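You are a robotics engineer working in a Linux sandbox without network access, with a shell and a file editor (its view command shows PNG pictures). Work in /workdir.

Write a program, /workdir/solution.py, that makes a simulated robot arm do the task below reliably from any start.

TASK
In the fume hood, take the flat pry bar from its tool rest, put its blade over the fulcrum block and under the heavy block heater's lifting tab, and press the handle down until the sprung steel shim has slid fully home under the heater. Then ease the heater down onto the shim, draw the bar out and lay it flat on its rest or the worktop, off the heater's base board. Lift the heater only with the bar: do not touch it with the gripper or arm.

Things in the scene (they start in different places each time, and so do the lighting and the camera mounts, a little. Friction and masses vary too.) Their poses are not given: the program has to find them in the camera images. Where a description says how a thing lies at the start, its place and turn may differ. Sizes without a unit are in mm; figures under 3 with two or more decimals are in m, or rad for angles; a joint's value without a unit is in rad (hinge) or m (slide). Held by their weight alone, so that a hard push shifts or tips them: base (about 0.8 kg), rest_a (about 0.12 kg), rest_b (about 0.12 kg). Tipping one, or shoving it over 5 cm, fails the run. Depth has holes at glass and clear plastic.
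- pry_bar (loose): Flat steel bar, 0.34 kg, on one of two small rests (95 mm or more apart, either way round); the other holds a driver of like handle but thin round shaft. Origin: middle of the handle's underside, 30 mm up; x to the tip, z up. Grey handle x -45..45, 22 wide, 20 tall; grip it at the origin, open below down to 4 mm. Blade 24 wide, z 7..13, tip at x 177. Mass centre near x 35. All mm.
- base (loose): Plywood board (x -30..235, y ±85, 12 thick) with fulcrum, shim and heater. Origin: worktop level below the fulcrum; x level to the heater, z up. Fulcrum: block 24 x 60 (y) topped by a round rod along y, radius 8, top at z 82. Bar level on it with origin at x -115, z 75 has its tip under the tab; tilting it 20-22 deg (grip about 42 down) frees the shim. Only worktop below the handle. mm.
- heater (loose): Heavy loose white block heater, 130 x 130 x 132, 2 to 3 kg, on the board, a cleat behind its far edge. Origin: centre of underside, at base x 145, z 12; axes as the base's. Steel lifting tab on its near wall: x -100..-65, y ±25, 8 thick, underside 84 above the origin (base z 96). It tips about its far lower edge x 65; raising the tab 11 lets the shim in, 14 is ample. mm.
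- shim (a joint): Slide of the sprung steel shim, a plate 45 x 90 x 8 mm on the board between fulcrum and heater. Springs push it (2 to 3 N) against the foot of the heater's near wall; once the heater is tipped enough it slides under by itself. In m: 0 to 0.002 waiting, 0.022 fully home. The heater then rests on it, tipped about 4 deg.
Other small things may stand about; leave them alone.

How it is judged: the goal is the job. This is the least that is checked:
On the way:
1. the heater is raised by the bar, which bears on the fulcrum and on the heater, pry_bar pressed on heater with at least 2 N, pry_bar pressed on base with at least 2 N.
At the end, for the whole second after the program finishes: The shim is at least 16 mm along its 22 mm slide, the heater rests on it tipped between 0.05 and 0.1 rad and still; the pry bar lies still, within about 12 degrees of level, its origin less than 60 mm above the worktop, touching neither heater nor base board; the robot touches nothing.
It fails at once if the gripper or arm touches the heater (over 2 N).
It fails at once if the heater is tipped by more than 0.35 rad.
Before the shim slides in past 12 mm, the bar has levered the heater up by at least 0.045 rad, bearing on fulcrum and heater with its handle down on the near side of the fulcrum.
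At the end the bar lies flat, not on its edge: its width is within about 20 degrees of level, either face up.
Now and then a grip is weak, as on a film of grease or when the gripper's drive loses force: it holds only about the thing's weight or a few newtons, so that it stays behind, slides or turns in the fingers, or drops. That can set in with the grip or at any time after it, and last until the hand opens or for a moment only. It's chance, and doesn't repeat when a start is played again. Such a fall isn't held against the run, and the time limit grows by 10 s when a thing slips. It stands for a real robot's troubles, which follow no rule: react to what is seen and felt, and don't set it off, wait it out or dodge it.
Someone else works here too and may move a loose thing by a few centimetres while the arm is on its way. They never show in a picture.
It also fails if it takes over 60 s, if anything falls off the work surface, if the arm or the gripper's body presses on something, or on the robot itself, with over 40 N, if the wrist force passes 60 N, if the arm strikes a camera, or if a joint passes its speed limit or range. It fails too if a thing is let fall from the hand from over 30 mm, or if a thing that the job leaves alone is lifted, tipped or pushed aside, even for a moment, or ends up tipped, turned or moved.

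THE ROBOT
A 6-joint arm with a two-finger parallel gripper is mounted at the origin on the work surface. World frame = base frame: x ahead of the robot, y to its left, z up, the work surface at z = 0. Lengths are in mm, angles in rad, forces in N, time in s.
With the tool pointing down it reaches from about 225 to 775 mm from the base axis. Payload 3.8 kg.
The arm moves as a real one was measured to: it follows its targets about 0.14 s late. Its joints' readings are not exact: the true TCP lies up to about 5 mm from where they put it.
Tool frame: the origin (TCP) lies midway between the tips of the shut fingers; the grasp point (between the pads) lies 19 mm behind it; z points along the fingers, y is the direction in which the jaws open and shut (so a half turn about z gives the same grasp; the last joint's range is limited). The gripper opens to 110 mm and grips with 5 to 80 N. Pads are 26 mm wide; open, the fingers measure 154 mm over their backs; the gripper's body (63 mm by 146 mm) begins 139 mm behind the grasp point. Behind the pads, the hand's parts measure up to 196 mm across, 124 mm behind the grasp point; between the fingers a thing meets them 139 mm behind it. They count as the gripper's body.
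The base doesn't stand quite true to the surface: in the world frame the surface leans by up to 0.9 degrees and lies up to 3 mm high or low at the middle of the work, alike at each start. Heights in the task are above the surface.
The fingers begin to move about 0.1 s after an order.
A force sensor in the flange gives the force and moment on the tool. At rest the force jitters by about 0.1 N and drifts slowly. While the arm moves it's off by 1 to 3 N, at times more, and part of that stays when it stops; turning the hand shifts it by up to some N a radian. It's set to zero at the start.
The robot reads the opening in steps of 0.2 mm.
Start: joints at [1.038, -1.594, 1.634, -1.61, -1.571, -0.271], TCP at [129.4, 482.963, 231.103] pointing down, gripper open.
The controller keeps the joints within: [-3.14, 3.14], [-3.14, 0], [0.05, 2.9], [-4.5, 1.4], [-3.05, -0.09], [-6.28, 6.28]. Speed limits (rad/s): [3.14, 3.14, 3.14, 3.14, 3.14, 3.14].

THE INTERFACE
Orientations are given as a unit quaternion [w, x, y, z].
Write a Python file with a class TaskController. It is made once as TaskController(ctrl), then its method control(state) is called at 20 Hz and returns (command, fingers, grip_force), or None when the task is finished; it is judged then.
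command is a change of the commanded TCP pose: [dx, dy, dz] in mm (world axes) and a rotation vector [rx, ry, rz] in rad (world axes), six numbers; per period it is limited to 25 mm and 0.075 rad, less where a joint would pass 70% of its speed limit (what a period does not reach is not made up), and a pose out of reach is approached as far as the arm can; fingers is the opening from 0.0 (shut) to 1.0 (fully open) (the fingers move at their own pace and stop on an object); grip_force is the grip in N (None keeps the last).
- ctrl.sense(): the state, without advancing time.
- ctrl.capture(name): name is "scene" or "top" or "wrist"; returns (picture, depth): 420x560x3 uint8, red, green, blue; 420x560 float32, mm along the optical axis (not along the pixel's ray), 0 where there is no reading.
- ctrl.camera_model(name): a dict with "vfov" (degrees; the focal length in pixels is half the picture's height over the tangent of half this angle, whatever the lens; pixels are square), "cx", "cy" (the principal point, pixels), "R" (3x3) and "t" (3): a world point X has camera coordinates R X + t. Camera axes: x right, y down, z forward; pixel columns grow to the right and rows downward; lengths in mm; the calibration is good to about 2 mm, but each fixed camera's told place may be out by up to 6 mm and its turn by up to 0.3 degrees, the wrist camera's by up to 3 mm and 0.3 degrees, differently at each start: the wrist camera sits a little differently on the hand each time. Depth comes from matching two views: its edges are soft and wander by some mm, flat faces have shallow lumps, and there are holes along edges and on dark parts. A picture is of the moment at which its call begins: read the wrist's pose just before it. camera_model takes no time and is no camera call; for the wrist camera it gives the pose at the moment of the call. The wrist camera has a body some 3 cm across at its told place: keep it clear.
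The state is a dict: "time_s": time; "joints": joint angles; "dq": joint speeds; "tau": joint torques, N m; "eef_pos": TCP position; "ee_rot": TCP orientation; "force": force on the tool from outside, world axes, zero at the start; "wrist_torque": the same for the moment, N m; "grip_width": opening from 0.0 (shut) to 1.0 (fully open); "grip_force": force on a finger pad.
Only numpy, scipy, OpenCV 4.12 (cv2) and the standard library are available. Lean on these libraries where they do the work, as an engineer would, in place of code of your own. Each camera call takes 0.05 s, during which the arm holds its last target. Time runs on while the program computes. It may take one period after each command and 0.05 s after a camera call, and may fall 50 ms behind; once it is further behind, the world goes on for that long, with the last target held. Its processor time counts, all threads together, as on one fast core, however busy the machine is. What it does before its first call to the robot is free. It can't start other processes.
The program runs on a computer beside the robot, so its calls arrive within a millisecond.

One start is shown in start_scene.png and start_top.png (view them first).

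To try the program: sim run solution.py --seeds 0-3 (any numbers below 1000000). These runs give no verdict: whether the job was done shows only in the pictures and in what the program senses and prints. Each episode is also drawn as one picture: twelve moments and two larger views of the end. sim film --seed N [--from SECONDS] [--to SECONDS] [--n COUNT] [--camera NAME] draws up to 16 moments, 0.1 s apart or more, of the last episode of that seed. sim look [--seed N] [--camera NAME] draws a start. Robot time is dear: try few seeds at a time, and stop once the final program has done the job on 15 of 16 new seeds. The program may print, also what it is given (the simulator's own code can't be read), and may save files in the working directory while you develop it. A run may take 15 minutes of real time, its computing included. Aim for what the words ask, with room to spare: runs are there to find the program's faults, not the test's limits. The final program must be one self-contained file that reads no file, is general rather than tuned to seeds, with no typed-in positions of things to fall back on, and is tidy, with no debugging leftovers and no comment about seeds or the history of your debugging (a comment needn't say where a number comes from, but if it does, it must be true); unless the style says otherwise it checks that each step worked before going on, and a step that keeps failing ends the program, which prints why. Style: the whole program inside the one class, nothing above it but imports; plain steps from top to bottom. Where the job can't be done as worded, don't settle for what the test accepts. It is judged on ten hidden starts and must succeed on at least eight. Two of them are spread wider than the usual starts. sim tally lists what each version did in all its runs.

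View /workdir/start_scene.png

View /workdir/start_top.png

```bash
cd /workdir; ls -la; sim --help; sim run --help; sim look --help; sim film --help; nproc; python3 -V; python3 -c "import matplotlib"
```

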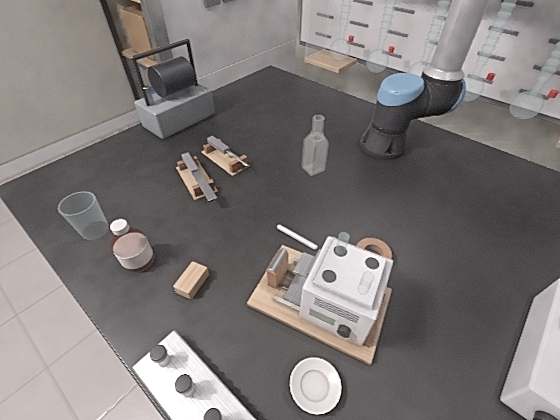

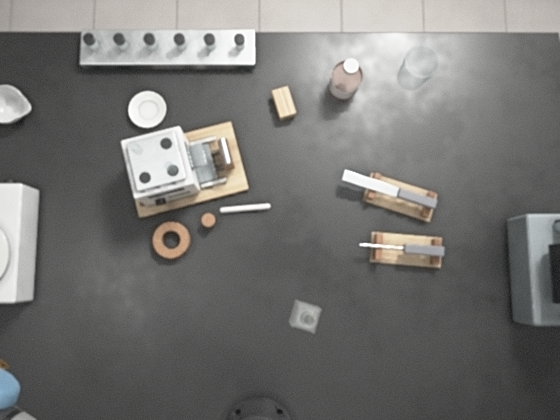

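```text
total 656
drwxr-xr-x  3 agent agent   4096 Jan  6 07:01 .
drwxr-xr-x 23 root  root    4096 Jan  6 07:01 ..
drwxr-xr-x  2 agent agent   4096 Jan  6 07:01 pics
-rw-r--r--  1 agent agent 343370 Jan  1  1970 start_scene.png
-rw-r--r--  1 agent agent 312008 Jan  1  1970 start_top.png
usage: sim [-h] {run,look,film,tally} ...

positional arguments:
  {run,look,film,tally}

options:
  -h, --help            show this help message and exit
usage: sim run [-h] [--seeds SEEDS] [--film] program

positional arguments:
  program

options:
  -h, --help     show this help message and exit
  --seeds SEEDS
  --film
usage: sim look [-h] [--seed SEED] [--camera CAMERA]

options:
  -h, --help       show this help message and exit
  --seed SEED
  --camera CAMERA
usage: sim film [-h] [--seed SEED] [--from START] [--to STOP] [--n N]
                [--camera CAMERA]

options:
  -h, --help       show this help message and exit
  --seed SEED
  --from START
  --to STOP
  --n N
  --camera CAMERA
4
Python 3.13.15
Traceback (most recent call last):
  File "<string>", line 1, in <module>
    import matplotlib
ModuleNotFoundError: No module named 'matplotlib'
```

```bash
cd /workdir; for s in 1 2 3 4 5 6 7 8; do sim look --seed $s --camera top; done; sim look --seed 1 --camera wrist; sim look --seed 1; ls pics
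```

```text
picture: /workdir/pics/look_1.png
picture: /workdir/pics/look_2.png
picture: /workdir/pics/look_3.png
picture: /workdir/pics/look_4.png
picture: /workdir/pics/look_5.png
picture: /workdir/pics/look_6.png
picture: /workdir/pics/look_7.png
picture: /workdir/pics/look_8.png
picture: /workdir/pics/look_9.png
picture: /workdir/pics/look_10.png
look_1.png
look_10.png
look_2.png
look_3.png
look_4.png
look_5.png
look_6.png
look_7.png
look_8.png
look_9.png
```

```bash
cd /workdir; python3 -c "
import cv2,numpy as np
I=[cv2.imread(f'pics/look_{i}.png') for i in range(1,11)]
print([i.shape for i in I])
I=[cv2.resize(i,(560,420)) for i in I]
cv2.imwrite('m.png',np.vstack([np.hstack(I[k:k+3]) for k in (0,3,6)]))
"
```

View /workdir/m.png

```text
[(420, 560, 3), (420, 560, 3), (420, 560, 3), (420, 560, 3), (420, 560, 3), (420, 560, 3), (420, 560, 3), (420, 560, 3), (420, 560, 3), (420, 560, 3)]
```

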